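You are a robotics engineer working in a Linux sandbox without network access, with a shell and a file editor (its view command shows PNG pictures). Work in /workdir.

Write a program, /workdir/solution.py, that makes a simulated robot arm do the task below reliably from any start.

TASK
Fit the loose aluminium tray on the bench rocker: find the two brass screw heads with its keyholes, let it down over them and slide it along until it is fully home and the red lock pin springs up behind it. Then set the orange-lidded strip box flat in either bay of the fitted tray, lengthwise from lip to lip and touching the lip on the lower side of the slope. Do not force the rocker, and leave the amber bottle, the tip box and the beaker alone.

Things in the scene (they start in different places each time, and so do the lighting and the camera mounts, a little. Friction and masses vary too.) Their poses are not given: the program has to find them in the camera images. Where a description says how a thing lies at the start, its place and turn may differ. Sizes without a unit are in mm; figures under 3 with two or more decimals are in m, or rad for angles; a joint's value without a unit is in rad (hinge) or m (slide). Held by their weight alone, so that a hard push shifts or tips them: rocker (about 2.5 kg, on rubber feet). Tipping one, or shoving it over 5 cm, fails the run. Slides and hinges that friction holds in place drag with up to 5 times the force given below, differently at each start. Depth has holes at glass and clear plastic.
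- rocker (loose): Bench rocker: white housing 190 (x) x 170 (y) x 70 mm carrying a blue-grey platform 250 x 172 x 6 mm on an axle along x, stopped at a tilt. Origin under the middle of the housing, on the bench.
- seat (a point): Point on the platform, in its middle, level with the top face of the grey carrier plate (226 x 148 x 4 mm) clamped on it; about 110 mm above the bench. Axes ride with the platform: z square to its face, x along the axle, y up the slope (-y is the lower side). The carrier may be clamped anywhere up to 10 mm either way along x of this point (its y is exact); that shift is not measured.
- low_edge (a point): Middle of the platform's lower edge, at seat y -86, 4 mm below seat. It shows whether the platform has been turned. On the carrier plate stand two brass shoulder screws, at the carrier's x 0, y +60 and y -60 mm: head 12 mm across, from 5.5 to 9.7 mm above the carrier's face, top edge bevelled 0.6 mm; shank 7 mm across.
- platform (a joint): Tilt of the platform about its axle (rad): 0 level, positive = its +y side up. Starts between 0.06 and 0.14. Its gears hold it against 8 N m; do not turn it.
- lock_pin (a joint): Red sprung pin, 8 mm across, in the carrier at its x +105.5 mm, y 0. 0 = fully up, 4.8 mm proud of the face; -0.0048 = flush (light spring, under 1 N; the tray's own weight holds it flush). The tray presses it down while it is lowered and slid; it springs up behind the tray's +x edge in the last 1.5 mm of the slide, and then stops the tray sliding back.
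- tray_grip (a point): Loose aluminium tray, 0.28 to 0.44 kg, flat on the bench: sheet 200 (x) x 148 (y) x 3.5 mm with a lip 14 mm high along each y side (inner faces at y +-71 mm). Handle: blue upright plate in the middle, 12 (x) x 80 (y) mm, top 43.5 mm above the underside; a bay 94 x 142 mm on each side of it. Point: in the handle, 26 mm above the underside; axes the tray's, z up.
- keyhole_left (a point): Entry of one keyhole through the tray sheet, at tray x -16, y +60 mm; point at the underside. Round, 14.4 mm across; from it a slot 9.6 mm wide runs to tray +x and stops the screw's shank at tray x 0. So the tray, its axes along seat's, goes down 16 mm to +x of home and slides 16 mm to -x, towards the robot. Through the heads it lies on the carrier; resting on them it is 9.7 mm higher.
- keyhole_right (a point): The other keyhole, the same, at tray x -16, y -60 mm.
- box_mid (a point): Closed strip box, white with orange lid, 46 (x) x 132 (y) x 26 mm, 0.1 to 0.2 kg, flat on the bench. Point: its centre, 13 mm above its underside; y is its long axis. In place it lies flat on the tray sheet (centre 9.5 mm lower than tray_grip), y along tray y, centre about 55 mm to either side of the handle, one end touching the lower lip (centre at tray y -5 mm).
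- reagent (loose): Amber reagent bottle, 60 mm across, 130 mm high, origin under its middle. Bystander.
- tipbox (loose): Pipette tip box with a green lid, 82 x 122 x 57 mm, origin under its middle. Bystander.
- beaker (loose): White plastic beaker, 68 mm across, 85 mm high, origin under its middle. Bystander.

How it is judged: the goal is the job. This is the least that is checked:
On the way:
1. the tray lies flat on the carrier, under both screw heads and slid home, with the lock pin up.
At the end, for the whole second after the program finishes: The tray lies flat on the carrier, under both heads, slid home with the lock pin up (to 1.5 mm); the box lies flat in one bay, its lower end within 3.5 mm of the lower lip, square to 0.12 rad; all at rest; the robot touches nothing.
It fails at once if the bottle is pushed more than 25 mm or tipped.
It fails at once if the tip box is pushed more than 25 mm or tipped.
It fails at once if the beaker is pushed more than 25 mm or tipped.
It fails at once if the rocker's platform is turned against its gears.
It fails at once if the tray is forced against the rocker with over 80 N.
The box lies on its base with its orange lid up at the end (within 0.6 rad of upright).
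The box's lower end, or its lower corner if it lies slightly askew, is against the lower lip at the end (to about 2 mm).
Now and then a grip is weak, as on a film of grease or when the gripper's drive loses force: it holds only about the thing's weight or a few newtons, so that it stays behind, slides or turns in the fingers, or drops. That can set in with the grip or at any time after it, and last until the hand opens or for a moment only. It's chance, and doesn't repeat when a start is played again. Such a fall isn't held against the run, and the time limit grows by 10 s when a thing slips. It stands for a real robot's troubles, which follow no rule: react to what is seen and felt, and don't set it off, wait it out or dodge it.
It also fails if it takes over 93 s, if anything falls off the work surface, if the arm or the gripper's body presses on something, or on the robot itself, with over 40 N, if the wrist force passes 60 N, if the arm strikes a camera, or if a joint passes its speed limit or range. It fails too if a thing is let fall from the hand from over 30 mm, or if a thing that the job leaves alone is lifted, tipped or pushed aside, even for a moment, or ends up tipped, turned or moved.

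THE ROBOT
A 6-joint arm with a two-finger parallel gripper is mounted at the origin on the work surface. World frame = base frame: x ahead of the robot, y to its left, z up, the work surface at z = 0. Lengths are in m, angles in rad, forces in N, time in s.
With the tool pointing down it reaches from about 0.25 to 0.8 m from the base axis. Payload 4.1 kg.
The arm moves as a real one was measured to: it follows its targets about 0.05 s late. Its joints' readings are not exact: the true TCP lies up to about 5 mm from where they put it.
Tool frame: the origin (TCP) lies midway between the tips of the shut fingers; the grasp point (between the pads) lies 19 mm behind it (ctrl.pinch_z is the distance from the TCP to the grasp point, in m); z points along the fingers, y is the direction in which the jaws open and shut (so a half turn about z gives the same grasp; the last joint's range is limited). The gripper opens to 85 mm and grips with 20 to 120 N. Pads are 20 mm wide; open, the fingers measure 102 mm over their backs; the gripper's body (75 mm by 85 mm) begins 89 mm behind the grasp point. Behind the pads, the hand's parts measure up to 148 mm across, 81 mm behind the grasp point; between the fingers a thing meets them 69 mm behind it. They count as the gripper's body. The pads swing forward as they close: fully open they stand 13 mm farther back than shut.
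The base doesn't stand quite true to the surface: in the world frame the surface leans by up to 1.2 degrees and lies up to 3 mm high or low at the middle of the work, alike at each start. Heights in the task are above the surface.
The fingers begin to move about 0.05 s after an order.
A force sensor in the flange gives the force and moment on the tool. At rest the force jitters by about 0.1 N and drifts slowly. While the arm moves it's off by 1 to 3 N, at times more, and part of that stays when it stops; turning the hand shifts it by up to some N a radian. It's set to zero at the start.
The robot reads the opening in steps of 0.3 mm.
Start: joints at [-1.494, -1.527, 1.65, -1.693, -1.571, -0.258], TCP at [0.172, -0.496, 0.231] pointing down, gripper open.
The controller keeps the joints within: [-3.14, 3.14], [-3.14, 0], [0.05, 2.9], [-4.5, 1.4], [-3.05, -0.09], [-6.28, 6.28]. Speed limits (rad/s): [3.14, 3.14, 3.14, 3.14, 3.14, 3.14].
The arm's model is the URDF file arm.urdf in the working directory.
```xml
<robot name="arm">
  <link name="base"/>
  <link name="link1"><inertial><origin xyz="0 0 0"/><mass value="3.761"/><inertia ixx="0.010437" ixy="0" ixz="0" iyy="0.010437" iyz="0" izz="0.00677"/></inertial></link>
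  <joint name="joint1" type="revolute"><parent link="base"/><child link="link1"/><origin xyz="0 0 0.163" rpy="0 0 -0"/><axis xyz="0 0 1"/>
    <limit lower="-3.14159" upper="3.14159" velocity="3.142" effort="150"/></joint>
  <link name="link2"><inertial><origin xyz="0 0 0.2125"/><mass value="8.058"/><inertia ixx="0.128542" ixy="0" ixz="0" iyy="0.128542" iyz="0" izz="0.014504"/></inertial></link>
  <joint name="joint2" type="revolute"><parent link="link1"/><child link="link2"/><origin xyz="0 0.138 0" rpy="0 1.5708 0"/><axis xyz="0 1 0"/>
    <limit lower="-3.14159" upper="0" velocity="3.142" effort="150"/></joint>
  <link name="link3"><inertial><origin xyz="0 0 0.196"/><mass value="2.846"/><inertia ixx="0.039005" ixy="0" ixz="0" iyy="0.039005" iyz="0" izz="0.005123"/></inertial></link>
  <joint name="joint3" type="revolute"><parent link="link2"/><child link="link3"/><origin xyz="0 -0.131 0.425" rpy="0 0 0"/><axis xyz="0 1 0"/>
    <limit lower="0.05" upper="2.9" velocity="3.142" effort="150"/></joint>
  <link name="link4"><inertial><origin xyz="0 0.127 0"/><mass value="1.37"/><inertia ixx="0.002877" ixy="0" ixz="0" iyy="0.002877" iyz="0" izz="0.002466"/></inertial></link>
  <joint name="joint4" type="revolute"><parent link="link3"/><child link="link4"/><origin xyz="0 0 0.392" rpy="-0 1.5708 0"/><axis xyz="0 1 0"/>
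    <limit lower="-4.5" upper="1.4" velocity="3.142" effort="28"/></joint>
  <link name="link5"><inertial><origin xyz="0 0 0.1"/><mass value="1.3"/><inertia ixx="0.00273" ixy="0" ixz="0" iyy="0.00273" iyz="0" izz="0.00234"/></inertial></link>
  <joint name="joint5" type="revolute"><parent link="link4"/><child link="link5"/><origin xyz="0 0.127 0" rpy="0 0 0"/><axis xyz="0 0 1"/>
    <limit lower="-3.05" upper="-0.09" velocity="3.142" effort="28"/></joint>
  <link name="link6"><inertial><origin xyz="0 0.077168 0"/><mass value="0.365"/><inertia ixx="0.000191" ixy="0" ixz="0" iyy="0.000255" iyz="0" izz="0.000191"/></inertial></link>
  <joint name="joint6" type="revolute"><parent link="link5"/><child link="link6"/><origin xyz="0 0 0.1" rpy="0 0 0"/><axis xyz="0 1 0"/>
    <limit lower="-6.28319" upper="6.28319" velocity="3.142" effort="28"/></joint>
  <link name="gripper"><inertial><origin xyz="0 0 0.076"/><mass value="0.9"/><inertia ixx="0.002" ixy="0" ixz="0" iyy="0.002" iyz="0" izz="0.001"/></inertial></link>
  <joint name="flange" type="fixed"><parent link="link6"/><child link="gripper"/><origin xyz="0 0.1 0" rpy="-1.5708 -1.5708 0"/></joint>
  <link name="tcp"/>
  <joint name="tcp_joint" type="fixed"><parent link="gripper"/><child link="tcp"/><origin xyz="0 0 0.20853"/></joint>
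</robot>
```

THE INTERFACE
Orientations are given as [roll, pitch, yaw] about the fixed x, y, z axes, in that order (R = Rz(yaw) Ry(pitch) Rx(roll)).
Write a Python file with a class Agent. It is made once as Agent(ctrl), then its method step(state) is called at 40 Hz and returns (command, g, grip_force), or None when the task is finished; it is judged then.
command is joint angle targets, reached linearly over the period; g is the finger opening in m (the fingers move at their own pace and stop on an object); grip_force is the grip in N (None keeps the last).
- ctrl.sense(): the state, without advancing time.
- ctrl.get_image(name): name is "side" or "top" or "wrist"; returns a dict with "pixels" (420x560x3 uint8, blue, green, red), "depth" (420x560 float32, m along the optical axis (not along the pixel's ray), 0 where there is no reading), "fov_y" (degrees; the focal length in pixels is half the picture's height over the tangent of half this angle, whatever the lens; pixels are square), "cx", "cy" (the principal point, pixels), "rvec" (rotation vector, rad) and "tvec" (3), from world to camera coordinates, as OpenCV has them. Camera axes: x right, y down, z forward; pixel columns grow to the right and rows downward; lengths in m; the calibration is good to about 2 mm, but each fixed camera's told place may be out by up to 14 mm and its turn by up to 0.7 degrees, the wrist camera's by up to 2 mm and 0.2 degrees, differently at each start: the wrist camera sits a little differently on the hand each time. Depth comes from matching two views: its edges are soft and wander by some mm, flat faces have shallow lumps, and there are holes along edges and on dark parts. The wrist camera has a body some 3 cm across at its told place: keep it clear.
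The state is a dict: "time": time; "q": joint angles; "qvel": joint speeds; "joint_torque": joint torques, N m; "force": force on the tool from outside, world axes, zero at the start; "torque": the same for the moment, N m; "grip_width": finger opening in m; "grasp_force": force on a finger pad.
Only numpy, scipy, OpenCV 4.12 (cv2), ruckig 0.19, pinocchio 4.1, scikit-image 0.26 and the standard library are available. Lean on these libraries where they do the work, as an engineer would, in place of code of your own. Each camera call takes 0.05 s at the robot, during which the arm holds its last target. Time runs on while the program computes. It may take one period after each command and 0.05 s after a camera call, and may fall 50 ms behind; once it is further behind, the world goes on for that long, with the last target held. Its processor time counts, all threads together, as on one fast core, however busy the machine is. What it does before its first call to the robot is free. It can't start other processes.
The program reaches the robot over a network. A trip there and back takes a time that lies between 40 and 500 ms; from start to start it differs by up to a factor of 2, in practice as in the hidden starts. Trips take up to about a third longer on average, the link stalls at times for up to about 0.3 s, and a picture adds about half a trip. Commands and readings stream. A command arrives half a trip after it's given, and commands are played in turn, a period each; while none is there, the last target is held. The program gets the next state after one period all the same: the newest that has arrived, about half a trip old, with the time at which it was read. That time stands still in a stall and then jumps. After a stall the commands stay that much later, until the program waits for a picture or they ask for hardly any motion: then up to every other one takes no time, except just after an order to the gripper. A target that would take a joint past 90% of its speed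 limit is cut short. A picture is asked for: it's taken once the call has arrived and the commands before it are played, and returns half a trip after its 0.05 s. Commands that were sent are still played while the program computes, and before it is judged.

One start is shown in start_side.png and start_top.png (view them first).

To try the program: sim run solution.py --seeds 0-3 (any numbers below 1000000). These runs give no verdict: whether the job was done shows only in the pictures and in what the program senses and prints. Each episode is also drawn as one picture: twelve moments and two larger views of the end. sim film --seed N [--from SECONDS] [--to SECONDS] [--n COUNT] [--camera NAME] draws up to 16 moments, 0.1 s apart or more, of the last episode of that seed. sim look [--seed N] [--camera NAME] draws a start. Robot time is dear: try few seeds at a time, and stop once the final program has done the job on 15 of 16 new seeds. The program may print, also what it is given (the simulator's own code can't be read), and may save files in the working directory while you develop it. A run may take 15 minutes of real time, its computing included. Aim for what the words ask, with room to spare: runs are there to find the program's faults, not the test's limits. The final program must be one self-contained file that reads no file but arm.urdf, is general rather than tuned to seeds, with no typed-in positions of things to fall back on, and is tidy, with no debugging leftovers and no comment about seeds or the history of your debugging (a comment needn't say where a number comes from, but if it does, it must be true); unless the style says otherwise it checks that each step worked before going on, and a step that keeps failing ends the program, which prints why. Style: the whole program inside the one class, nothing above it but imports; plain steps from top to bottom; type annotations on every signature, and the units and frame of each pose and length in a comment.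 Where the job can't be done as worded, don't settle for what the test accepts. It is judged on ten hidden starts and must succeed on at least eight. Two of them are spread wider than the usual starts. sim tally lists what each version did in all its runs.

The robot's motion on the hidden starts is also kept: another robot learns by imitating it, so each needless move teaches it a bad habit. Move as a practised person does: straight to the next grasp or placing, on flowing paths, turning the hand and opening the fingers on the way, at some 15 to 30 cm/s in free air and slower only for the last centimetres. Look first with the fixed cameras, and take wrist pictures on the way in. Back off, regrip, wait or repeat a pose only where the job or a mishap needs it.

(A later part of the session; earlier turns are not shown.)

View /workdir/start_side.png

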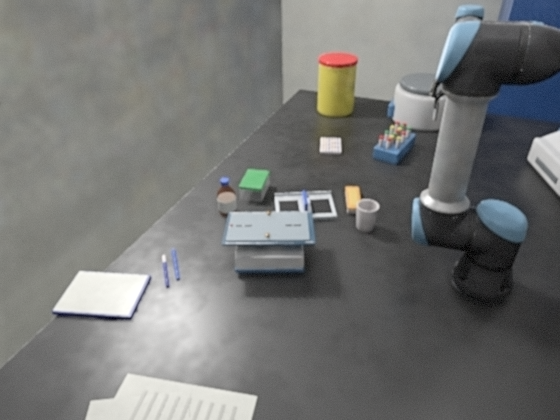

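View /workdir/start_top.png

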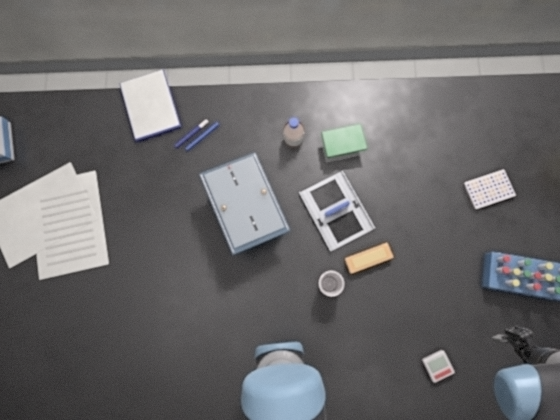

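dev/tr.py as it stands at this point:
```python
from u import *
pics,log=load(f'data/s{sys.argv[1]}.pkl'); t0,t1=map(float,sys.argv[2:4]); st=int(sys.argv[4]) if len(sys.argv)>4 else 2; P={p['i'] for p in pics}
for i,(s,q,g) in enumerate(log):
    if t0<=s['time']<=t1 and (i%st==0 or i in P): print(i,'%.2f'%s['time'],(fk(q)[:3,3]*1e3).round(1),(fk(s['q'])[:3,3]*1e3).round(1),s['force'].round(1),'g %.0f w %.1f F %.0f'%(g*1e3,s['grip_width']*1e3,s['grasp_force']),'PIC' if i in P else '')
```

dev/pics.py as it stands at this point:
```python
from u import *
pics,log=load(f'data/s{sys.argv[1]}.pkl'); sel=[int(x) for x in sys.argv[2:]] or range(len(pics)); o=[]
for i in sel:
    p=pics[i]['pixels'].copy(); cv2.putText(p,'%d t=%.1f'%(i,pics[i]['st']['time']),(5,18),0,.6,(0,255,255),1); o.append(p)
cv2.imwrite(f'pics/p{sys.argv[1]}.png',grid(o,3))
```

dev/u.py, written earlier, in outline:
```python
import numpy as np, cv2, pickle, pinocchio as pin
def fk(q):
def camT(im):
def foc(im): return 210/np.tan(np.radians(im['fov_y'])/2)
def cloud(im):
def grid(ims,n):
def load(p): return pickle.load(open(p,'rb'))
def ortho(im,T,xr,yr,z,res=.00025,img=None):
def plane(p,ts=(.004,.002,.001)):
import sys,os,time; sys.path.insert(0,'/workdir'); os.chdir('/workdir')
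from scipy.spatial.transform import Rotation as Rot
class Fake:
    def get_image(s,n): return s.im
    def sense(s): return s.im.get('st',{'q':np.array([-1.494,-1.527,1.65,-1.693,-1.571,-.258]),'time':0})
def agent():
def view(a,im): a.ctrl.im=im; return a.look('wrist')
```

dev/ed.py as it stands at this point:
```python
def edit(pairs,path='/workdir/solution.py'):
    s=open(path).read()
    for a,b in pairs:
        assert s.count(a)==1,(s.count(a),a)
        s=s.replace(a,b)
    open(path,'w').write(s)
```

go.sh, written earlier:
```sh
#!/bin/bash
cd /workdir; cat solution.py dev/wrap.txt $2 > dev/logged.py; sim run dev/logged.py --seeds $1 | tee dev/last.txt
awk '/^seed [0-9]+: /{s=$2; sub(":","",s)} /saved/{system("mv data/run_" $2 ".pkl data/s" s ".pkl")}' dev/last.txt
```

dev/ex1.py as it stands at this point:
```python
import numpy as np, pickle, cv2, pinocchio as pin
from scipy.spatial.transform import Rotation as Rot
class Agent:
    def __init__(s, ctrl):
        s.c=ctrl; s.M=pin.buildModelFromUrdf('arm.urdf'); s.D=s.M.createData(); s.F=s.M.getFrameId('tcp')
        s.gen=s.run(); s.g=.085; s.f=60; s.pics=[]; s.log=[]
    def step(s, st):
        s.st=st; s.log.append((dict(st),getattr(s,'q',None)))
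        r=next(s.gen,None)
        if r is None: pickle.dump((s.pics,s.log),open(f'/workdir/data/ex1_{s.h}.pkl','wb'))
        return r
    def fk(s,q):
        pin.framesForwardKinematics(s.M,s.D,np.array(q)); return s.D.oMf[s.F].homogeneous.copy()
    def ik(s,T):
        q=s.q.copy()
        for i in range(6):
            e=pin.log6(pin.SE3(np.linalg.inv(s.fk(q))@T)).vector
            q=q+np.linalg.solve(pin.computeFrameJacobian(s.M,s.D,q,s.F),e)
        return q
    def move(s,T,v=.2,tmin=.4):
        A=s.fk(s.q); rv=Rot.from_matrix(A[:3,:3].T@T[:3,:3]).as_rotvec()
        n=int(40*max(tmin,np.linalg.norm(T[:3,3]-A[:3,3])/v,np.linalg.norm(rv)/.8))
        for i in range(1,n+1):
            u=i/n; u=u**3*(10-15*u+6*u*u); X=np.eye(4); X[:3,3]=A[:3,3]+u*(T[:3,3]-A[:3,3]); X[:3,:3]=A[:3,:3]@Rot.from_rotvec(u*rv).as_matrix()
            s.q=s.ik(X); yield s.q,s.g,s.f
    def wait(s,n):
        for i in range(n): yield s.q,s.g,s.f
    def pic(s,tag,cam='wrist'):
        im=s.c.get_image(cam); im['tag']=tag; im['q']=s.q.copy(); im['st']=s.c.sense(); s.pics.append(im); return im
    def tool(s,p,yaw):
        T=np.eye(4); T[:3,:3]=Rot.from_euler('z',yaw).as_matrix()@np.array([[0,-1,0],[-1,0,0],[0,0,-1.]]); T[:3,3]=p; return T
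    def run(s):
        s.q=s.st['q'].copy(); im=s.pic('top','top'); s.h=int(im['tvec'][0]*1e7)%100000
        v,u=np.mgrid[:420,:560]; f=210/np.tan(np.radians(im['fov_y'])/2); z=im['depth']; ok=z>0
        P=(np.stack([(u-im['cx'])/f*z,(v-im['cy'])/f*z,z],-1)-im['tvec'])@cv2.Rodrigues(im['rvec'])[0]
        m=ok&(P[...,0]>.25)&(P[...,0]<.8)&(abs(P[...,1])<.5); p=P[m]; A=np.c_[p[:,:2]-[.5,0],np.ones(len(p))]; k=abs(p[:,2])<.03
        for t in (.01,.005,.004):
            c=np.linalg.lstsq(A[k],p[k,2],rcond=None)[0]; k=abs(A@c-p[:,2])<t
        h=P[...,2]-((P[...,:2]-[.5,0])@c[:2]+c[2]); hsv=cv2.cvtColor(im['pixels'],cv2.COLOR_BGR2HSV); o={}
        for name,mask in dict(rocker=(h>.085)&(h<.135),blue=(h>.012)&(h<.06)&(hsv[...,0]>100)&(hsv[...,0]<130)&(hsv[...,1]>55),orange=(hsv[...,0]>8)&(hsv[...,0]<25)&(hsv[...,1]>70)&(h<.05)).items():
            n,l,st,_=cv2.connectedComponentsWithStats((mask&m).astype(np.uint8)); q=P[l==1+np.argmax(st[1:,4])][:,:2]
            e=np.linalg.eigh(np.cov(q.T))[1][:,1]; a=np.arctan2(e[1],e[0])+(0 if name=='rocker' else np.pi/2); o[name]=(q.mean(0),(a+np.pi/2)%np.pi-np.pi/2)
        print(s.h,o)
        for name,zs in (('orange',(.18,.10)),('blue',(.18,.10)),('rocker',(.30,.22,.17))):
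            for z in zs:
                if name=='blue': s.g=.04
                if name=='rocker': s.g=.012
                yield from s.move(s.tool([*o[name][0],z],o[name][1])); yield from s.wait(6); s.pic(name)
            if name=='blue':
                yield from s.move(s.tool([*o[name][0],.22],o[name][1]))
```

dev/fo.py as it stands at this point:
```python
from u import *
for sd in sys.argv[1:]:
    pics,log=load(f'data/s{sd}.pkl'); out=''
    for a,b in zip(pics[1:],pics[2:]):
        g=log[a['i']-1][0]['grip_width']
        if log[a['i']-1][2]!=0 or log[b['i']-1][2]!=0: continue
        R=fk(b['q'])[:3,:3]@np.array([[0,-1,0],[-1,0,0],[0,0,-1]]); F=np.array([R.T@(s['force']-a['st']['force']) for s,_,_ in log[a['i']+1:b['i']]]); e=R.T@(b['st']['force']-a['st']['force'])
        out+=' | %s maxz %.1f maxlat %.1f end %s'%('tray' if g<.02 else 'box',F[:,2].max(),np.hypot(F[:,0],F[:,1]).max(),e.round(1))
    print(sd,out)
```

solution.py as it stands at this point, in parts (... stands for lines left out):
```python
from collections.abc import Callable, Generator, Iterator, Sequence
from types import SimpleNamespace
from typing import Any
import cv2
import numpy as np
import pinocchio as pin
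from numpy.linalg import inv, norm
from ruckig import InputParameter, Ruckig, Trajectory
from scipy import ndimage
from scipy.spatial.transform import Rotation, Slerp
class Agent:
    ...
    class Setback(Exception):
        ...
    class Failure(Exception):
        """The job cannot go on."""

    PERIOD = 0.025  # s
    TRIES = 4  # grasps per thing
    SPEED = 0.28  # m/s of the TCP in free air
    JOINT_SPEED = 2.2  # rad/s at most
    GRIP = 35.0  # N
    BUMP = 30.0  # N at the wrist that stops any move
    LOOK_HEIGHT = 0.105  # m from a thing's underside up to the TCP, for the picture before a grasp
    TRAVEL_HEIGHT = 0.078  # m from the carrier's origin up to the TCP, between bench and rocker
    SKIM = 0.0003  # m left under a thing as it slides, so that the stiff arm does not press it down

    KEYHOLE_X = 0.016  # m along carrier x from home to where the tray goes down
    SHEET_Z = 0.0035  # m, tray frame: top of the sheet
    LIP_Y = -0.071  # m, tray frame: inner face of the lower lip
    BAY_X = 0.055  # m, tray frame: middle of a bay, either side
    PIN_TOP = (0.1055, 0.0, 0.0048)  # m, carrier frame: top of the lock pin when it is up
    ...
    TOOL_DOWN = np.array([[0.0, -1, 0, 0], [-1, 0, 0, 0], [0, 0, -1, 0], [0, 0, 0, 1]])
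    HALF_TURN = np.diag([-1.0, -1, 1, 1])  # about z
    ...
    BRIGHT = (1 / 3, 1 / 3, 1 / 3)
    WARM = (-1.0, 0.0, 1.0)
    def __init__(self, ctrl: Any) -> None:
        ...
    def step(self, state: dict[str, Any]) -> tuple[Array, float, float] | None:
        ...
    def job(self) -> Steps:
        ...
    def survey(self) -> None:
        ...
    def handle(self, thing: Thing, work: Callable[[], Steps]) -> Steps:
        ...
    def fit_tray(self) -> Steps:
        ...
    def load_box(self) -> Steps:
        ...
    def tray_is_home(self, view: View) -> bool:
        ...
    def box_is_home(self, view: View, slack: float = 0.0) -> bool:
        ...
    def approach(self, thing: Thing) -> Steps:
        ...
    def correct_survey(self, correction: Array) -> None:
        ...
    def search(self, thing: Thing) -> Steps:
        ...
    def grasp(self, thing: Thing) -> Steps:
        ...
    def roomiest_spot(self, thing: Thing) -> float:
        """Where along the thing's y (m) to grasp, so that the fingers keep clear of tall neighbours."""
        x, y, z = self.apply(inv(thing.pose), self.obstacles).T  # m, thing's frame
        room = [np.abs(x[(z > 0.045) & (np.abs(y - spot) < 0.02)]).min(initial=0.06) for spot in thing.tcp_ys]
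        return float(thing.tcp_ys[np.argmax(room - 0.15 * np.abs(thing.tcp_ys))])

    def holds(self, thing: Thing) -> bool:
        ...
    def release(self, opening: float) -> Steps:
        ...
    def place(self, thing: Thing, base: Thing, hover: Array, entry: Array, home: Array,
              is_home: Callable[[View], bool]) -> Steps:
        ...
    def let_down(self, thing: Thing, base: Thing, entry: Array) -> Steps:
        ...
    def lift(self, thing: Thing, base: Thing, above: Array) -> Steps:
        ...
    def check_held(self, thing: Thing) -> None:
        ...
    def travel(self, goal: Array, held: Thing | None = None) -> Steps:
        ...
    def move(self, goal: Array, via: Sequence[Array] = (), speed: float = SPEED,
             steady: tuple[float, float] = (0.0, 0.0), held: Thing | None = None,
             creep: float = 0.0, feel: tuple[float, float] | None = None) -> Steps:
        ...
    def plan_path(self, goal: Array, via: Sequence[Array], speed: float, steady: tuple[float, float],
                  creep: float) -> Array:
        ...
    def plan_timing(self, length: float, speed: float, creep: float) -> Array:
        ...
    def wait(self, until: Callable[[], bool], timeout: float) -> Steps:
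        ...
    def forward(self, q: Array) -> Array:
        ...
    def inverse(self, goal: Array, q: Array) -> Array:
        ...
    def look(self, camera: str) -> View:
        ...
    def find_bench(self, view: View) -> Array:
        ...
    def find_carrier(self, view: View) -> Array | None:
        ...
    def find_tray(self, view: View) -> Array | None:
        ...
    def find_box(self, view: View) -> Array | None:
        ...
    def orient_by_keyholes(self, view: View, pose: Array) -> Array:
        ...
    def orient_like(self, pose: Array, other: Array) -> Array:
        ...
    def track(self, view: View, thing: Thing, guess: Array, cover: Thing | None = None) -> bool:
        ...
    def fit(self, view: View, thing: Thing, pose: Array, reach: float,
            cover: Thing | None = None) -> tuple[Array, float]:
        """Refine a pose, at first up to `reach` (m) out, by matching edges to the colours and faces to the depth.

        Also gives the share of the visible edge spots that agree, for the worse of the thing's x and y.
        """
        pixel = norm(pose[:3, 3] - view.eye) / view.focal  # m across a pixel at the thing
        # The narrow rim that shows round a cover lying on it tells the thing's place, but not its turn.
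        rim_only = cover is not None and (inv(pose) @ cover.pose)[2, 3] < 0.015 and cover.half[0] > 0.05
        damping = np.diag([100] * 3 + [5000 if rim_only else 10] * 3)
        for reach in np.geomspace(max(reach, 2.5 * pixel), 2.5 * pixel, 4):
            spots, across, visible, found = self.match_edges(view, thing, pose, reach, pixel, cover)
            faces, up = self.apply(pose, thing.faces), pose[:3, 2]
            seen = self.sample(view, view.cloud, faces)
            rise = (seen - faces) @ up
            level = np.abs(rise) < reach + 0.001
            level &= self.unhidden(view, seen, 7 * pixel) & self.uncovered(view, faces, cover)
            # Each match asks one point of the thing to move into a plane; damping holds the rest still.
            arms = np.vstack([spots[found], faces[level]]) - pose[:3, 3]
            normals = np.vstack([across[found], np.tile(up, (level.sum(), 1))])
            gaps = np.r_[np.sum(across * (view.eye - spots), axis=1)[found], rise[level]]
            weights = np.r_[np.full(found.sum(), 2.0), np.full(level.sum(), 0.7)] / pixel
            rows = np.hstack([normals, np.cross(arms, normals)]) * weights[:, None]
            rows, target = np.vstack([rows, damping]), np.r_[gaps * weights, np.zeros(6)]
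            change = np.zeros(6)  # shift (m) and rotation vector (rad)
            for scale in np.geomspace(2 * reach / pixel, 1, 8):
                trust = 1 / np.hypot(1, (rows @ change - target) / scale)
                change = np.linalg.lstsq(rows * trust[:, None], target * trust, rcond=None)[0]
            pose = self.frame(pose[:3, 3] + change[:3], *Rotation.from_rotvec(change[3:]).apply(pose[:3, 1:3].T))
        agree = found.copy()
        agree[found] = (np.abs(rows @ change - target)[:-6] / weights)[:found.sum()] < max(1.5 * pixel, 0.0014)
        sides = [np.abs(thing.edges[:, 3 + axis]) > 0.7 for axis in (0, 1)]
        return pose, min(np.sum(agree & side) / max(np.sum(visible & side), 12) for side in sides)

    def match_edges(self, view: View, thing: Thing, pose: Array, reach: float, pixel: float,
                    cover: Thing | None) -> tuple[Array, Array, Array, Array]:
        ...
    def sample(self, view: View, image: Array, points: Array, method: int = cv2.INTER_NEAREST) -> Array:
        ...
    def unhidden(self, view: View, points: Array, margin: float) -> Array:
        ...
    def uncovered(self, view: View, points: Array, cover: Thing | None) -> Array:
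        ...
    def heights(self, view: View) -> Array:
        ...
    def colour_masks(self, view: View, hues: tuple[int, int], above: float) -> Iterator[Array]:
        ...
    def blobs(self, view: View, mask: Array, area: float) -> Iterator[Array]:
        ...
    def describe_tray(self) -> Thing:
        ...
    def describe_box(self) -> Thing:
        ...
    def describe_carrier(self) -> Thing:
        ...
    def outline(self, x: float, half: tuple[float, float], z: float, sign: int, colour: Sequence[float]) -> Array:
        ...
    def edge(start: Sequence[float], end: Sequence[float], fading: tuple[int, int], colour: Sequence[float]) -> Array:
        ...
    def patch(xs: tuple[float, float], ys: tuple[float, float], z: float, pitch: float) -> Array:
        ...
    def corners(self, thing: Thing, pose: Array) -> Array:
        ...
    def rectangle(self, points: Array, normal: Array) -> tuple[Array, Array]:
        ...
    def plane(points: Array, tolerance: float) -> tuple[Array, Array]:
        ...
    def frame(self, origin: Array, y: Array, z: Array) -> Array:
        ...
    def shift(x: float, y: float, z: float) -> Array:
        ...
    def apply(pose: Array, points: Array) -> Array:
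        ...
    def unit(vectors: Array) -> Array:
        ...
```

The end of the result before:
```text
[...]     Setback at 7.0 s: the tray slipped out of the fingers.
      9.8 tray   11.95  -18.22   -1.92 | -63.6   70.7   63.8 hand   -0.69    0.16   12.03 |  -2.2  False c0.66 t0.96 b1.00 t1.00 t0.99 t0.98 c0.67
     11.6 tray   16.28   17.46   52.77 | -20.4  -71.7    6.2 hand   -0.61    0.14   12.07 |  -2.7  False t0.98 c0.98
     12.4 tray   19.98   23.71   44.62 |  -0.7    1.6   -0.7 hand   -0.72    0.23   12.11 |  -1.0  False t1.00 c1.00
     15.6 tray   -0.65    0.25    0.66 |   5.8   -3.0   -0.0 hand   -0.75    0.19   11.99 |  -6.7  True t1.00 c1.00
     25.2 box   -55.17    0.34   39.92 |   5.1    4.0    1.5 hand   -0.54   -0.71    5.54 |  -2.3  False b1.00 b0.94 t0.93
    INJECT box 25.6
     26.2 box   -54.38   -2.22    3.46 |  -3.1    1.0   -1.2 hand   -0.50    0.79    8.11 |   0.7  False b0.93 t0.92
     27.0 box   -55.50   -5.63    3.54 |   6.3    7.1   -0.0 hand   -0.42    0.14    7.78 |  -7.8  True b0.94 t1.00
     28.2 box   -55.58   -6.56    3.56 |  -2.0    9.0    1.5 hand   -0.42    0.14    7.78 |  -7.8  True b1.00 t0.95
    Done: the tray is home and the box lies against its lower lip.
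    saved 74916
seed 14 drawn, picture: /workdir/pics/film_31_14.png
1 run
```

```bash
cd /workdir/dev; python tr.py 12 24.1 25.5 3; python tr.py 14 25.3 26.3 2;  python pics.py 14 2 3 4; python pics.py 13 6 7 8 9 10 11; python - <<'E'
from u import *
cv2.imwrite('pics/m.png',np.vstack([cv2.imread('pics/p14.png'),cv2.imread('pics/p13.png')]))
E
```

View /workdir/pics/m.png

```text
879 24.13 [461.  228.4 125.1] [460.6 228.3 136.6] [-1.   1.7 -0.5] g 60 w 59.9 F 0 
882 24.21 [461.  228.4 125. ] [460.6 228.3 129.1] [-1.   0.9 -0.5] g 60 w 59.9 F 0 
885 24.28 [461.  228.4 125. ] [460.8 228.3 125.7] [-0.8  1.1 -0.1] g 0 w 59.9 F 0 
888 24.36 [461.  228.4 125. ] [460.9 228.4 124.8] [-0.2  0.9  0.5] g 0 w 59.9 F 0 
891 24.43 [461.  228.4 125. ] [461.  228.4 124.9] [-0.4  0.9  0.4] g 0 w 58.7 F 0 
894 24.51 [461.  228.4 125. ] [461.  228.4 124.9] [-10.    2.9   8.1] g 0 w 48.0 F 4 
895 24.53 [461.  228.4 125. ] [460.9 228.5 125. ] [-1.3  0.4 12.8] g 0 w 44.4 F 26 PIC
897 24.82 [461.  228.4 125.2] [461.1 228.4 125.1] [-0.3  1.   1. ] g 0 w 45.6 F 7 
900 24.90 [460.9 228.2 127.2] [461.1 228.4 125. ] [-0.2  1.1  1.2] g 0 w 45.6 F 7 
903 24.98 [460.7 227.9 131.1] [461.1 228.4 125.1] [0.2 1.3 0.1] g 0 w 45.6 F 6 
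906 25.05 [460.5 227.6 135.6] [460.9 228.3 125.8] [ 0.5  1.  -0.6] g 0 w 45.6 F 5 
909 25.12 [460.4 227.4 140.1] [460.8 228.1 128.6] [ 0.2  1.4 -0.8] g 0 w 45.6 F 5 
912 25.20 [460.2 227.3 144.5] [460.7 227.8 132.9] [ 0.4  1.3 -1. ] g 0 w 45.6 F 5 
915 25.26 [460.  227.4 149. ] [460.5 227.6 136.5] [ 0.   1.2 -0.7] g 0 w 45.6 F 4 
918 25.35 [459.8 227.8 153.5] [460.3 227.4 142. ] [ 0.3  0.4 -0.7] g 0 w 45.3 F 5 
921 25.43 [459.8 228.1 155.2] [460.2 227.3 146.6] [ 0.6  0.4 -0.6] g 0 w 29.8 F 1 
924 25.50 [459.8 228.1 155.2] [459.9 227.5 151. ] [-1.2  0.9  0.3] g 60 w 11.6 F 0 
918 25.30 [415.9 293.4 154.8] [415.8 293.5 155.4] [-0.3  0.3 -1.2] g 0 w 43.8 F 38 
920 25.34 [416.  293.3 153.3] [415.8 293.5 155.4] [-0.2  0.4 -0.9] g 0 w 43.8 F 38 
922 25.40 [416.1 293.3 150.3] [415.8 293.5 155.4] [-0.2  0.4 -1. ] g 0 w 43.8 F 38 
924 25.44 [416.1 293.5 146.1] [415.8 293.4 155.3] [-0.1  0.3 -1.2] g 0 w 43.8 F 38 
926 25.50 [416.1 293.9 141.2] [415.9 293.4 154.6] [-0.5  0.6 -0.9] g 0 w 43.8 F 38 
928 25.55 [416.1 294.4 136.2] [416.  293.3 152.8] [-0.3  0.  -0.5] g 0 w 43.8 F 38 
930 25.60 [416.1 294.9 131.5] [416.2 293.4 149.8] [-0.2  0.1 -0.8] g 0 w 43.8 F 38 
932 25.65 [416.1 295.3 127.5] [416.2 293.6 145.4] [-0.6  0.3 -0.5] g 0 w 43.8 F 38 
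934 25.69 [416.1 295.6 124.8] [416.2 293.9 141.4] [-0.2  0.1 -0.8] g 0 w 43.8 F 38 
936 25.75 [416.1 295.8 123.3] [416.1 294.4 135.5] [-1.   0.6 -2.7] g 0 w 43.8 F 38 
938 25.80 [416.1 295.9 122.5] [416.  294.9 131.4] [-0.5  0.5  0.2] g 0 w 46.8 F 0 
940 25.83 [416.1 296.  121.9] [416.  295.2 128.8] [-0.6  0.6  0.2] g 0 w 47.1 F 1 
942 25.90 [416.1 296.  121.3] [416.  295.6 124.9] [ 0.5  0.5 -0.2] g 0 w 47.1 F 0 
944 25.95 [416.1 296.1 121.1] [416.1 295.8 123.4] [ 0.4 -0.2  6.5] g 0 w 45.6 F 4 
946 26.00 [416.1 296.  121.1] [416.3 295.9 123.3] [-11.5  -7.5  28.9] g 0 w 44.1 F 33 PIC
948 26.29 [416.1 295.8 121.1] [416.5 296.2 121.6] [1.9 0.4 4.4] g 0 w 43.5 F 40
```

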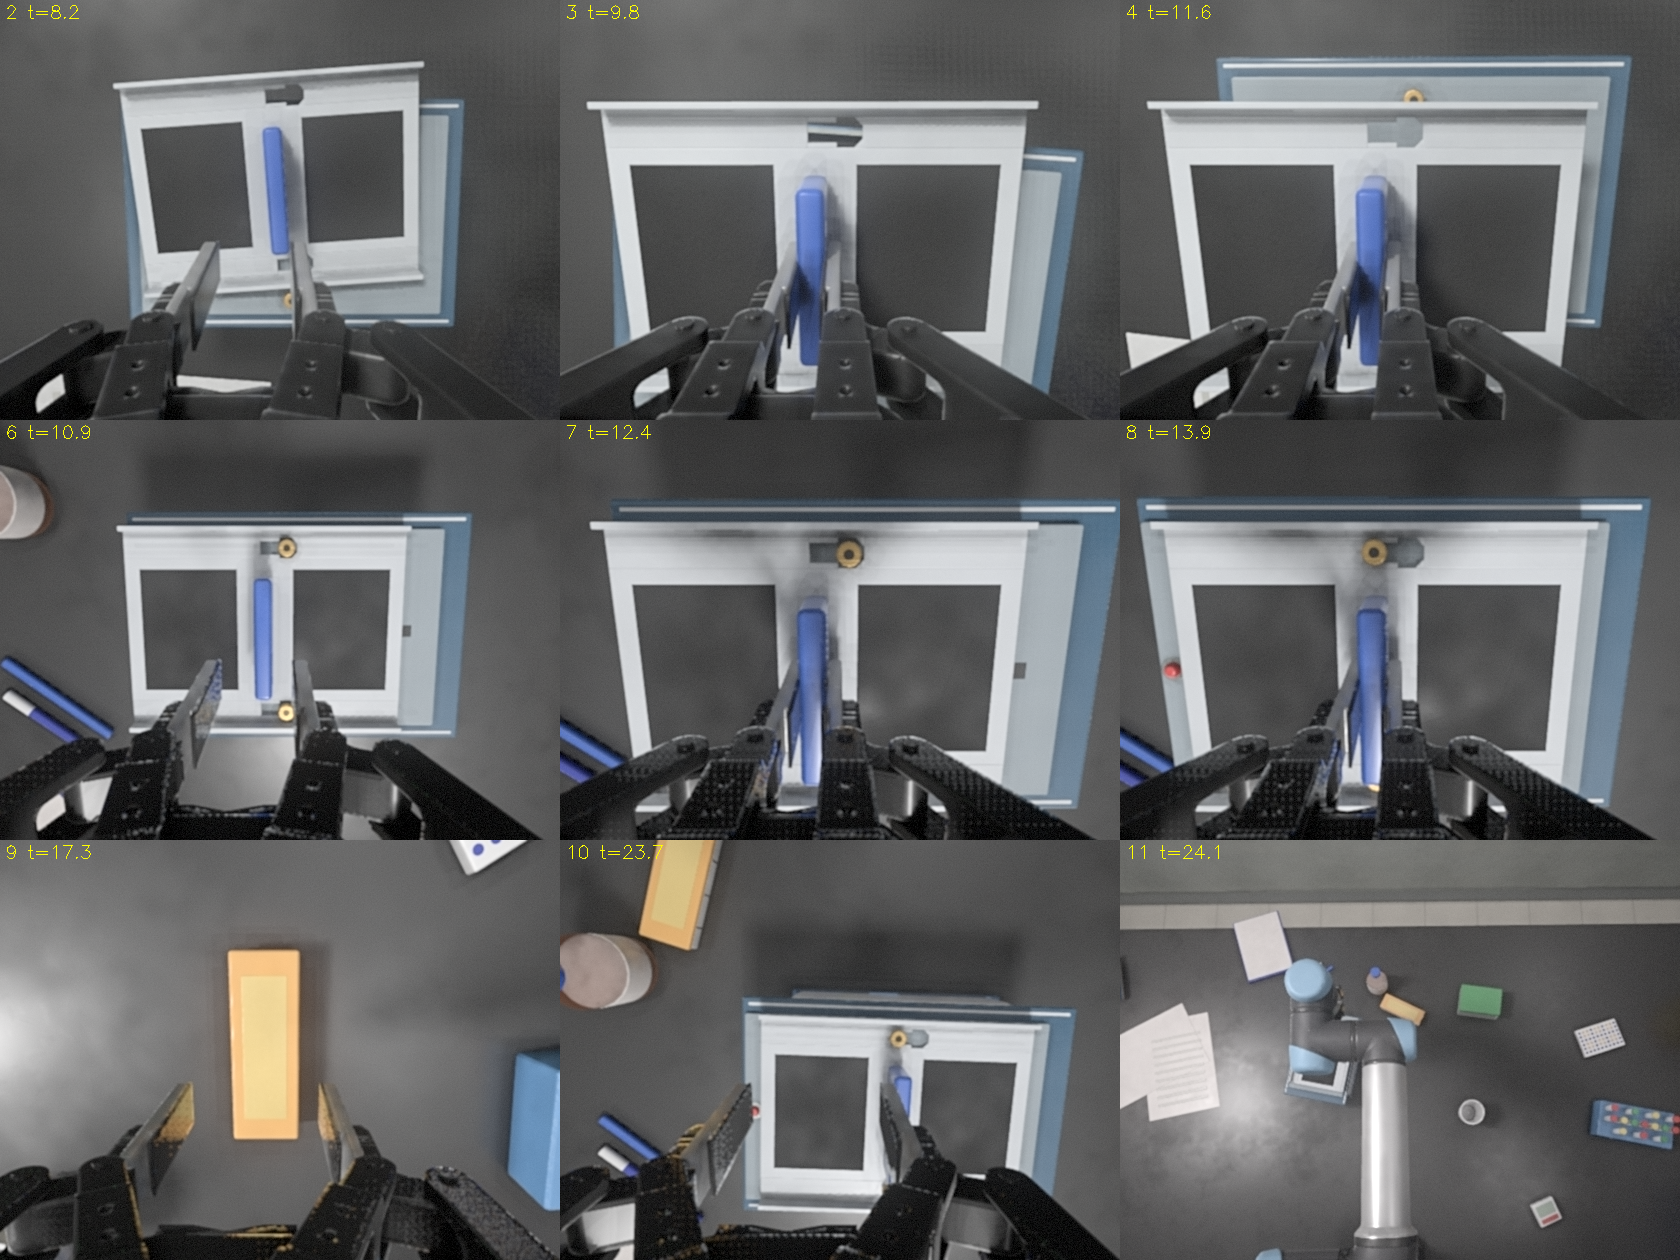

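```bash
cd /workdir/dev; python - <<'E'
from ed import edit
s=open('/workdir/solution.py').read()
def between(a,b): i=s.index(a); return s[i:s.index(b,i)]
edit([
("    GRIP = 35.0","    GRIP = 30.0"),
(between("        room = [np.abs(x[","        return float(thing.tcp_ys"),'''        spread = np.where(z > 0.095, 0.028, 0.0)  # m by which the hand, that high up, is wider than the fingers
        beside = (z > 0.045) & (np.abs(y - thing.tcp_ys[:, None]) < 0.02 + spread)
        room = np.where(beside, np.abs(x) - spread, np.inf).min(axis=1, initial=0.06)
'''),
("so that the fingers keep clear of tall neighbours","so that the hand keeps clear of tall neighbours"),
(between("            rows, target = np.vstack(","            pose = self.frame(pose[:3, 3] + change"),'''            change = np.zeros(6)  # shift (m) and rotation vector (rad)
            for scale in np.geomspace(2 * reach / pixel, 1, 8):
                trusted = rows.T / (1 + ((rows @ change - gaps * weights) / scale) ** 2)
                change = np.linalg.solve(trusted @ rows + damping**2, trusted @ (gaps * weights))
'''),
("        agree[found] = (np.abs(rows @ change - target)[:-6] / weights)[:found.sum()] < max(1.5 * pixel, 0.0014)\n","        agree[found] = np.abs(rows @ change / weights - gaps)[:found.sum()] < max(1.5 * pixel, 0.0014)\n"),
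])
edit([("        if r is None:\n","        if r is None:\n            s.ctrl.get_image('top'); s.ctrl.sense()\n")],'/workdir/dev/wrap.txt')
E
cat > by.py <<'E'
from u import *
# bystander shift between first and last top picture, by sub-pixel template matching
a=agent(); from scipy import ndimage as ni
for sd in sys.argv[1:]:
    pics,log=load(f'data/s{sd}.pkl'); v0,v1=view(a,pics[0]),view(a,pics[-1]); a.bench=a.find_bench(v0); h0,h1=a.heights(v0),a.heights(v1); out=''
    l,n=ni.label(ni.binary_closing((h0>.045)&(h0<.14)&(v0.cloud[...,1]>-.5)&(v0.cloud[...,0]>.25),iterations=3))
    for j,sl in enumerate(ni.find_objects(l),1):
        if not 120<(l==j).sum()<2500: continue
        r,c=sl; H=np.nanpercentile(h0[l==j],90); name='beaker' if .066<H<.095 else 'tipbox' if H<.066 else 'bottle'
        if np.nanmax(h1[r.start-3:r.stop+3,c.start-3:c.stop+3])>.17: out+=f' {name}:hidden'; continue
        g0,g1=(cv2.GaussianBlur(cv2.cvtColor(p['pixels'],6),(0,0),.8).astype('f4') for p in (pics[0],pics[-1]))
        m=cv2.matchTemplate(g1[r.start-6:r.stop+6,c.start-6:c.stop+6],g0[r.start-2:r.stop+2,c.start-2:c.stop+2],cv2.TM_CCOEFF_NORMED); m=cv2.resize(m,None,fx=21,fy=21,interpolation=cv2.INTER_LANCZOS4); k=np.array(np.unravel_index(m.argmax(),m.shape))
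        out+=f' {name}:{np.linalg.norm(k-94)/21*2.8:.1f}mm'
    print(sd,out)
E
cd ..; dev/go.sh 117,136,137,152,145,120 dev/wrap2.txt | grep -v drawn; cd dev; python fo.py 117 136 137 152 145 120; python by.py 117 136 137 152 145 120
```

```text
seed 117: ran (22.63 s, 0.25 s of it while the program computed)
  peaks (forces smoothed over 0.04 s; joint_speed as a share of its limit): {'wrist_N': 8.43, 'joint_speed': 0.28}
  printed:
      7.1 tray   25.65   23.72   43.89 |   3.4    0.5   -0.4 hand   -0.98   -0.06   12.11 |  -3.8  False c0.62 t0.96 b1.00 t1.00 t0.98 c1.00
     10.3 tray   -0.67    0.37    0.52 |   2.8   -3.7   -0.2 hand   -1.23   -0.22   11.97 |  -6.6  True t0.99 c1.00
     18.1 box    54.72   -1.53   41.29 |   3.4   -3.9    7.3 hand   -0.92  -10.00    5.45 |  -1.5  False b1.00 b1.00 t1.00
     19.8 box    55.00   -5.82    3.70 |   0.2    3.3    3.9 hand   -1.02  -10.33    5.23 |  -5.4  True b1.00 t0.97
     21.1 box    55.15   -6.46    3.61 |  -5.9   -3.7    2.1 hand   -1.02  -10.33    5.23 |  -5.4  True b1.00 t0.99
    Done: the tray is home and the box lies against its lower lip.
    saved 27720
seed 136: ran (26.57 s, 0.18 s of it while the program computed)
  peaks (forces smoothed over 0.04 s; joint_speed as a share of its limit): {'wrist_N': 11.45, 'joint_speed': 0.28}
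  printed:
    Setback at 5.8 s: the tray slipped out of the fingers.
     10.4 tray   24.51   25.57   41.53 | -35.5   -1.9   -1.5 hand   -2.68    1.09   13.25 |  28.0  False c0.92 t1.00 b1.00 t1.00 t1.00 t0.99 c1.00
     13.7 tray   -0.53    0.36    0.51 |   2.4   -2.3   -1.6 hand   -2.93    1.11   13.26 |  26.0  True t0.98 c1.00
     21.5 box    55.70   -0.94   40.95 |   5.9    9.5    5.7 hand   -1.63   -0.76    5.37 |  -3.9  False b1.00 b1.00 t1.00
     23.5 box    55.06   -5.55    3.90 |  -1.7   -2.1    8.8 hand   -2.08   -0.77    5.29 |  -5.2  True b1.00 t0.99
     24.8 box    55.12   -5.99    3.55 |  -3.3   -2.2    5.7 hand   -2.08   -0.77    5.29 |  -5.2  True b1.00 t1.00
    Done: the tray is home and the box lies against its lower lip.
    saved 31925
seed 137: ran (23.45 s, 0.23 s of it while the program computed)
  peaks (forces smoothed over 0.04 s; joint_speed as a share of its limit): {'wrist_N': 8.71, 'joint_speed': 0.29}
  printed:
      7.5 tray   25.40   24.28   42.28 |  -9.3   -1.2   -1.5 hand   -0.38   -0.39   12.39 |  -2.0  False c0.68 t0.96 b1.00 t0.99 t1.00 c1.00
     10.6 tray   -0.79    0.27    0.81 |   1.7   -3.9    0.5 hand   -0.63   -0.39   12.39 |  -3.3  True t0.99 c1.00
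     18.7 box    53.86   -0.27   40.34 |   5.5    3.1    6.0 hand   -0.08   -1.21    5.69 |  -5.0  False b1.00 b0.98 t1.00
     20.6 box    54.64   -5.37    3.92 |   3.0   -5.3    9.8 hand   -0.36   -1.20    5.56 |  -7.6  True b0.98 t0.97
     21.8 box    54.84   -5.68    3.60 |  -4.6    4.9    5.6 hand   -0.36   -1.20    5.56 |  -7.6  True b1.00 t0.99
    Done: the tray is home and the box lies against its lower lip.
    saved 7086
seed 152: ran (22.69 s, 0.33 s of it while the program computed)
  peaks (forces smoothed over 0.04 s; joint_speed as a share of its limit): {'wrist_N': 9.31, 'joint_speed': 0.25}
  printed:
      7.1 tray   25.81   24.26   42.31 | -11.0    3.4   -4.3 hand   -0.36   -0.67   12.20 |  -0.9  False c0.72 t0.27 t0.35 t0.35 t0.97 b1.00 t1.00 t1.00 c1.00
     10.1 tray   -0.67    0.31    0.63 |   3.9   -3.1   -0.3 hand   -0.57   -0.66   12.15 |  -4.6  True t0.98 c1.00
     18.1 box   -55.37    0.24   39.96 |   6.1   -1.4    1.7 hand   -0.24   -0.27    5.48 |  -5.8  False b1.00 b1.00 t0.93
     19.9 box   -55.10   -5.86    3.39 |   0.6    0.9   -1.0 hand   -0.28   -0.27    5.35 |  -7.7  True b1.00 t0.95
     21.1 box   -55.05   -6.18    3.56 |   1.4    4.7    3.0 hand   -0.28   -0.27    5.35 |  -7.7  True b1.00 t0.95
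    Done: the tray is home and the box lies against its lower lip.
    saved 76079
seed 145: ran (23.43 s, 0.07 s of it while the program computed)
  peaks (forces smoothed over 0.04 s; joint_speed as a share of its limit): {'wrist_N': 9.59, 'joint_speed': 0.43}
  printed:
      7.1 tray   21.88   25.57   44.59 |   1.4   -0.3    0.5 hand   -0.73    0.08   12.02 |  -1.9  False c0.79 t0.14 t0.27 t0.99 b1.00 t1.00 t0.99 c1.00
     11.3 tray   -0.49    0.47    0.53 |   5.1   -1.1    0.0 hand   -0.98    0.01   12.11 |  -6.8  True t1.00 c0.99
     18.9 box    53.94   -1.10   40.24 |   7.8   10.3    4.3 hand    0.16   -0.67    5.62 |  -3.9  False b1.00 b1.00 t1.00
     20.7 box    54.63   -5.39    3.91 |  -1.3   -2.0   13.2 hand   -0.16   -0.69    5.42 |  -7.1  True b1.00 t0.96
     21.9 box    54.98   -5.90    3.61 |  -4.3   -4.8    8.9 hand   -0.16   -0.69    5.42 |  -7.1  True b1.00 t0.99
    Done: the tray is home and the box lies against its lower lip.
    saved 82415
seed 120: ran (25.08 s, 0.07 s of it while the program computed)
  peaks (forces smoothed over 0.04 s; joint_speed as a share of its limit): {'wrist_N': 11.23, 'joint_speed': 0.27}
  printed:
      7.2 tray   25.49   22.54   43.95 |   7.2    2.7    1.1 hand   -2.04   -0.39   12.07 |   0.8  False c0.74 t0.97 b1.00 t0.99 t1.00 c1.00
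     10.6 tray   -0.53    0.24    0.61 |   3.5   -2.1   -0.3 hand   -2.34   -0.30   11.97 |  -2.6  True t1.00 c1.00
     20.0 box   -54.32    0.83   40.13 |   5.7    2.6    0.6 hand   -1.55   -0.90    5.23 |  -5.6  False b1.00 b0.97 t0.91
     21.9 box   -54.70   -5.74    3.59 |   6.5   -4.1   -1.4 hand   -1.81   -0.92    5.17 |  -9.9  True b1.00 t0.97
     23.4 box   -55.10   -6.49    3.54 |  -2.7    0.7    2.5 hand   -1.81   -0.92    5.17 |  -9.9  True b1.00 t1.00
    Done: the tray is home and the box lies against its lower lip.
    saved 72621
6 run
117  | tray maxz 3.6 maxlat 2.1 end [ 7.7 -0.2 -0.6] | box maxz 8.6 maxlat 4.0 end [0.5 3.1 4. ]
136  | tray maxz 4.5 maxlat 2.7 end [10.1 -0.  -2.3] | box maxz 5.6 maxlat 4.5 end [0.  4.1 2.7]
137  | tray maxz 1.9 maxlat 2.0 end [ 7.2 -0.5 -1.5] | box maxz 0.9 maxlat 1.3 end [-0.5  2.8 -0.2]
152  | tray maxz 3.7 maxlat 3.1 end [ 7.8  0.5 -1. ] | box maxz 5.0 maxlat 3.6 end [1.2 3.7 1. ]
145  | tray maxz 7.6 maxlat 3.5 end [8.4 1.6 0.6] | box maxz 4.4 maxlat 3.8 end [0.5 3.5 0.8]
120  | tray maxz 3.0 maxlat 1.9 end [ 9.6  0.2 -2.1] | box maxz 2.2 maxlat 3.9 end [1.1 4.5 0.8]
117  tipbox:0.0mm beaker:0.3mm
136  tipbox:0.3mm beaker:0.5mm
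137  tipbox:0.4mm beaker:0.1mm
152  tipbox:0.1mm beaker:0.1mm
145  tipbox:0.7mm beaker:1.8mm
120  tipbox:0.0mm beaker:1.0mm
```

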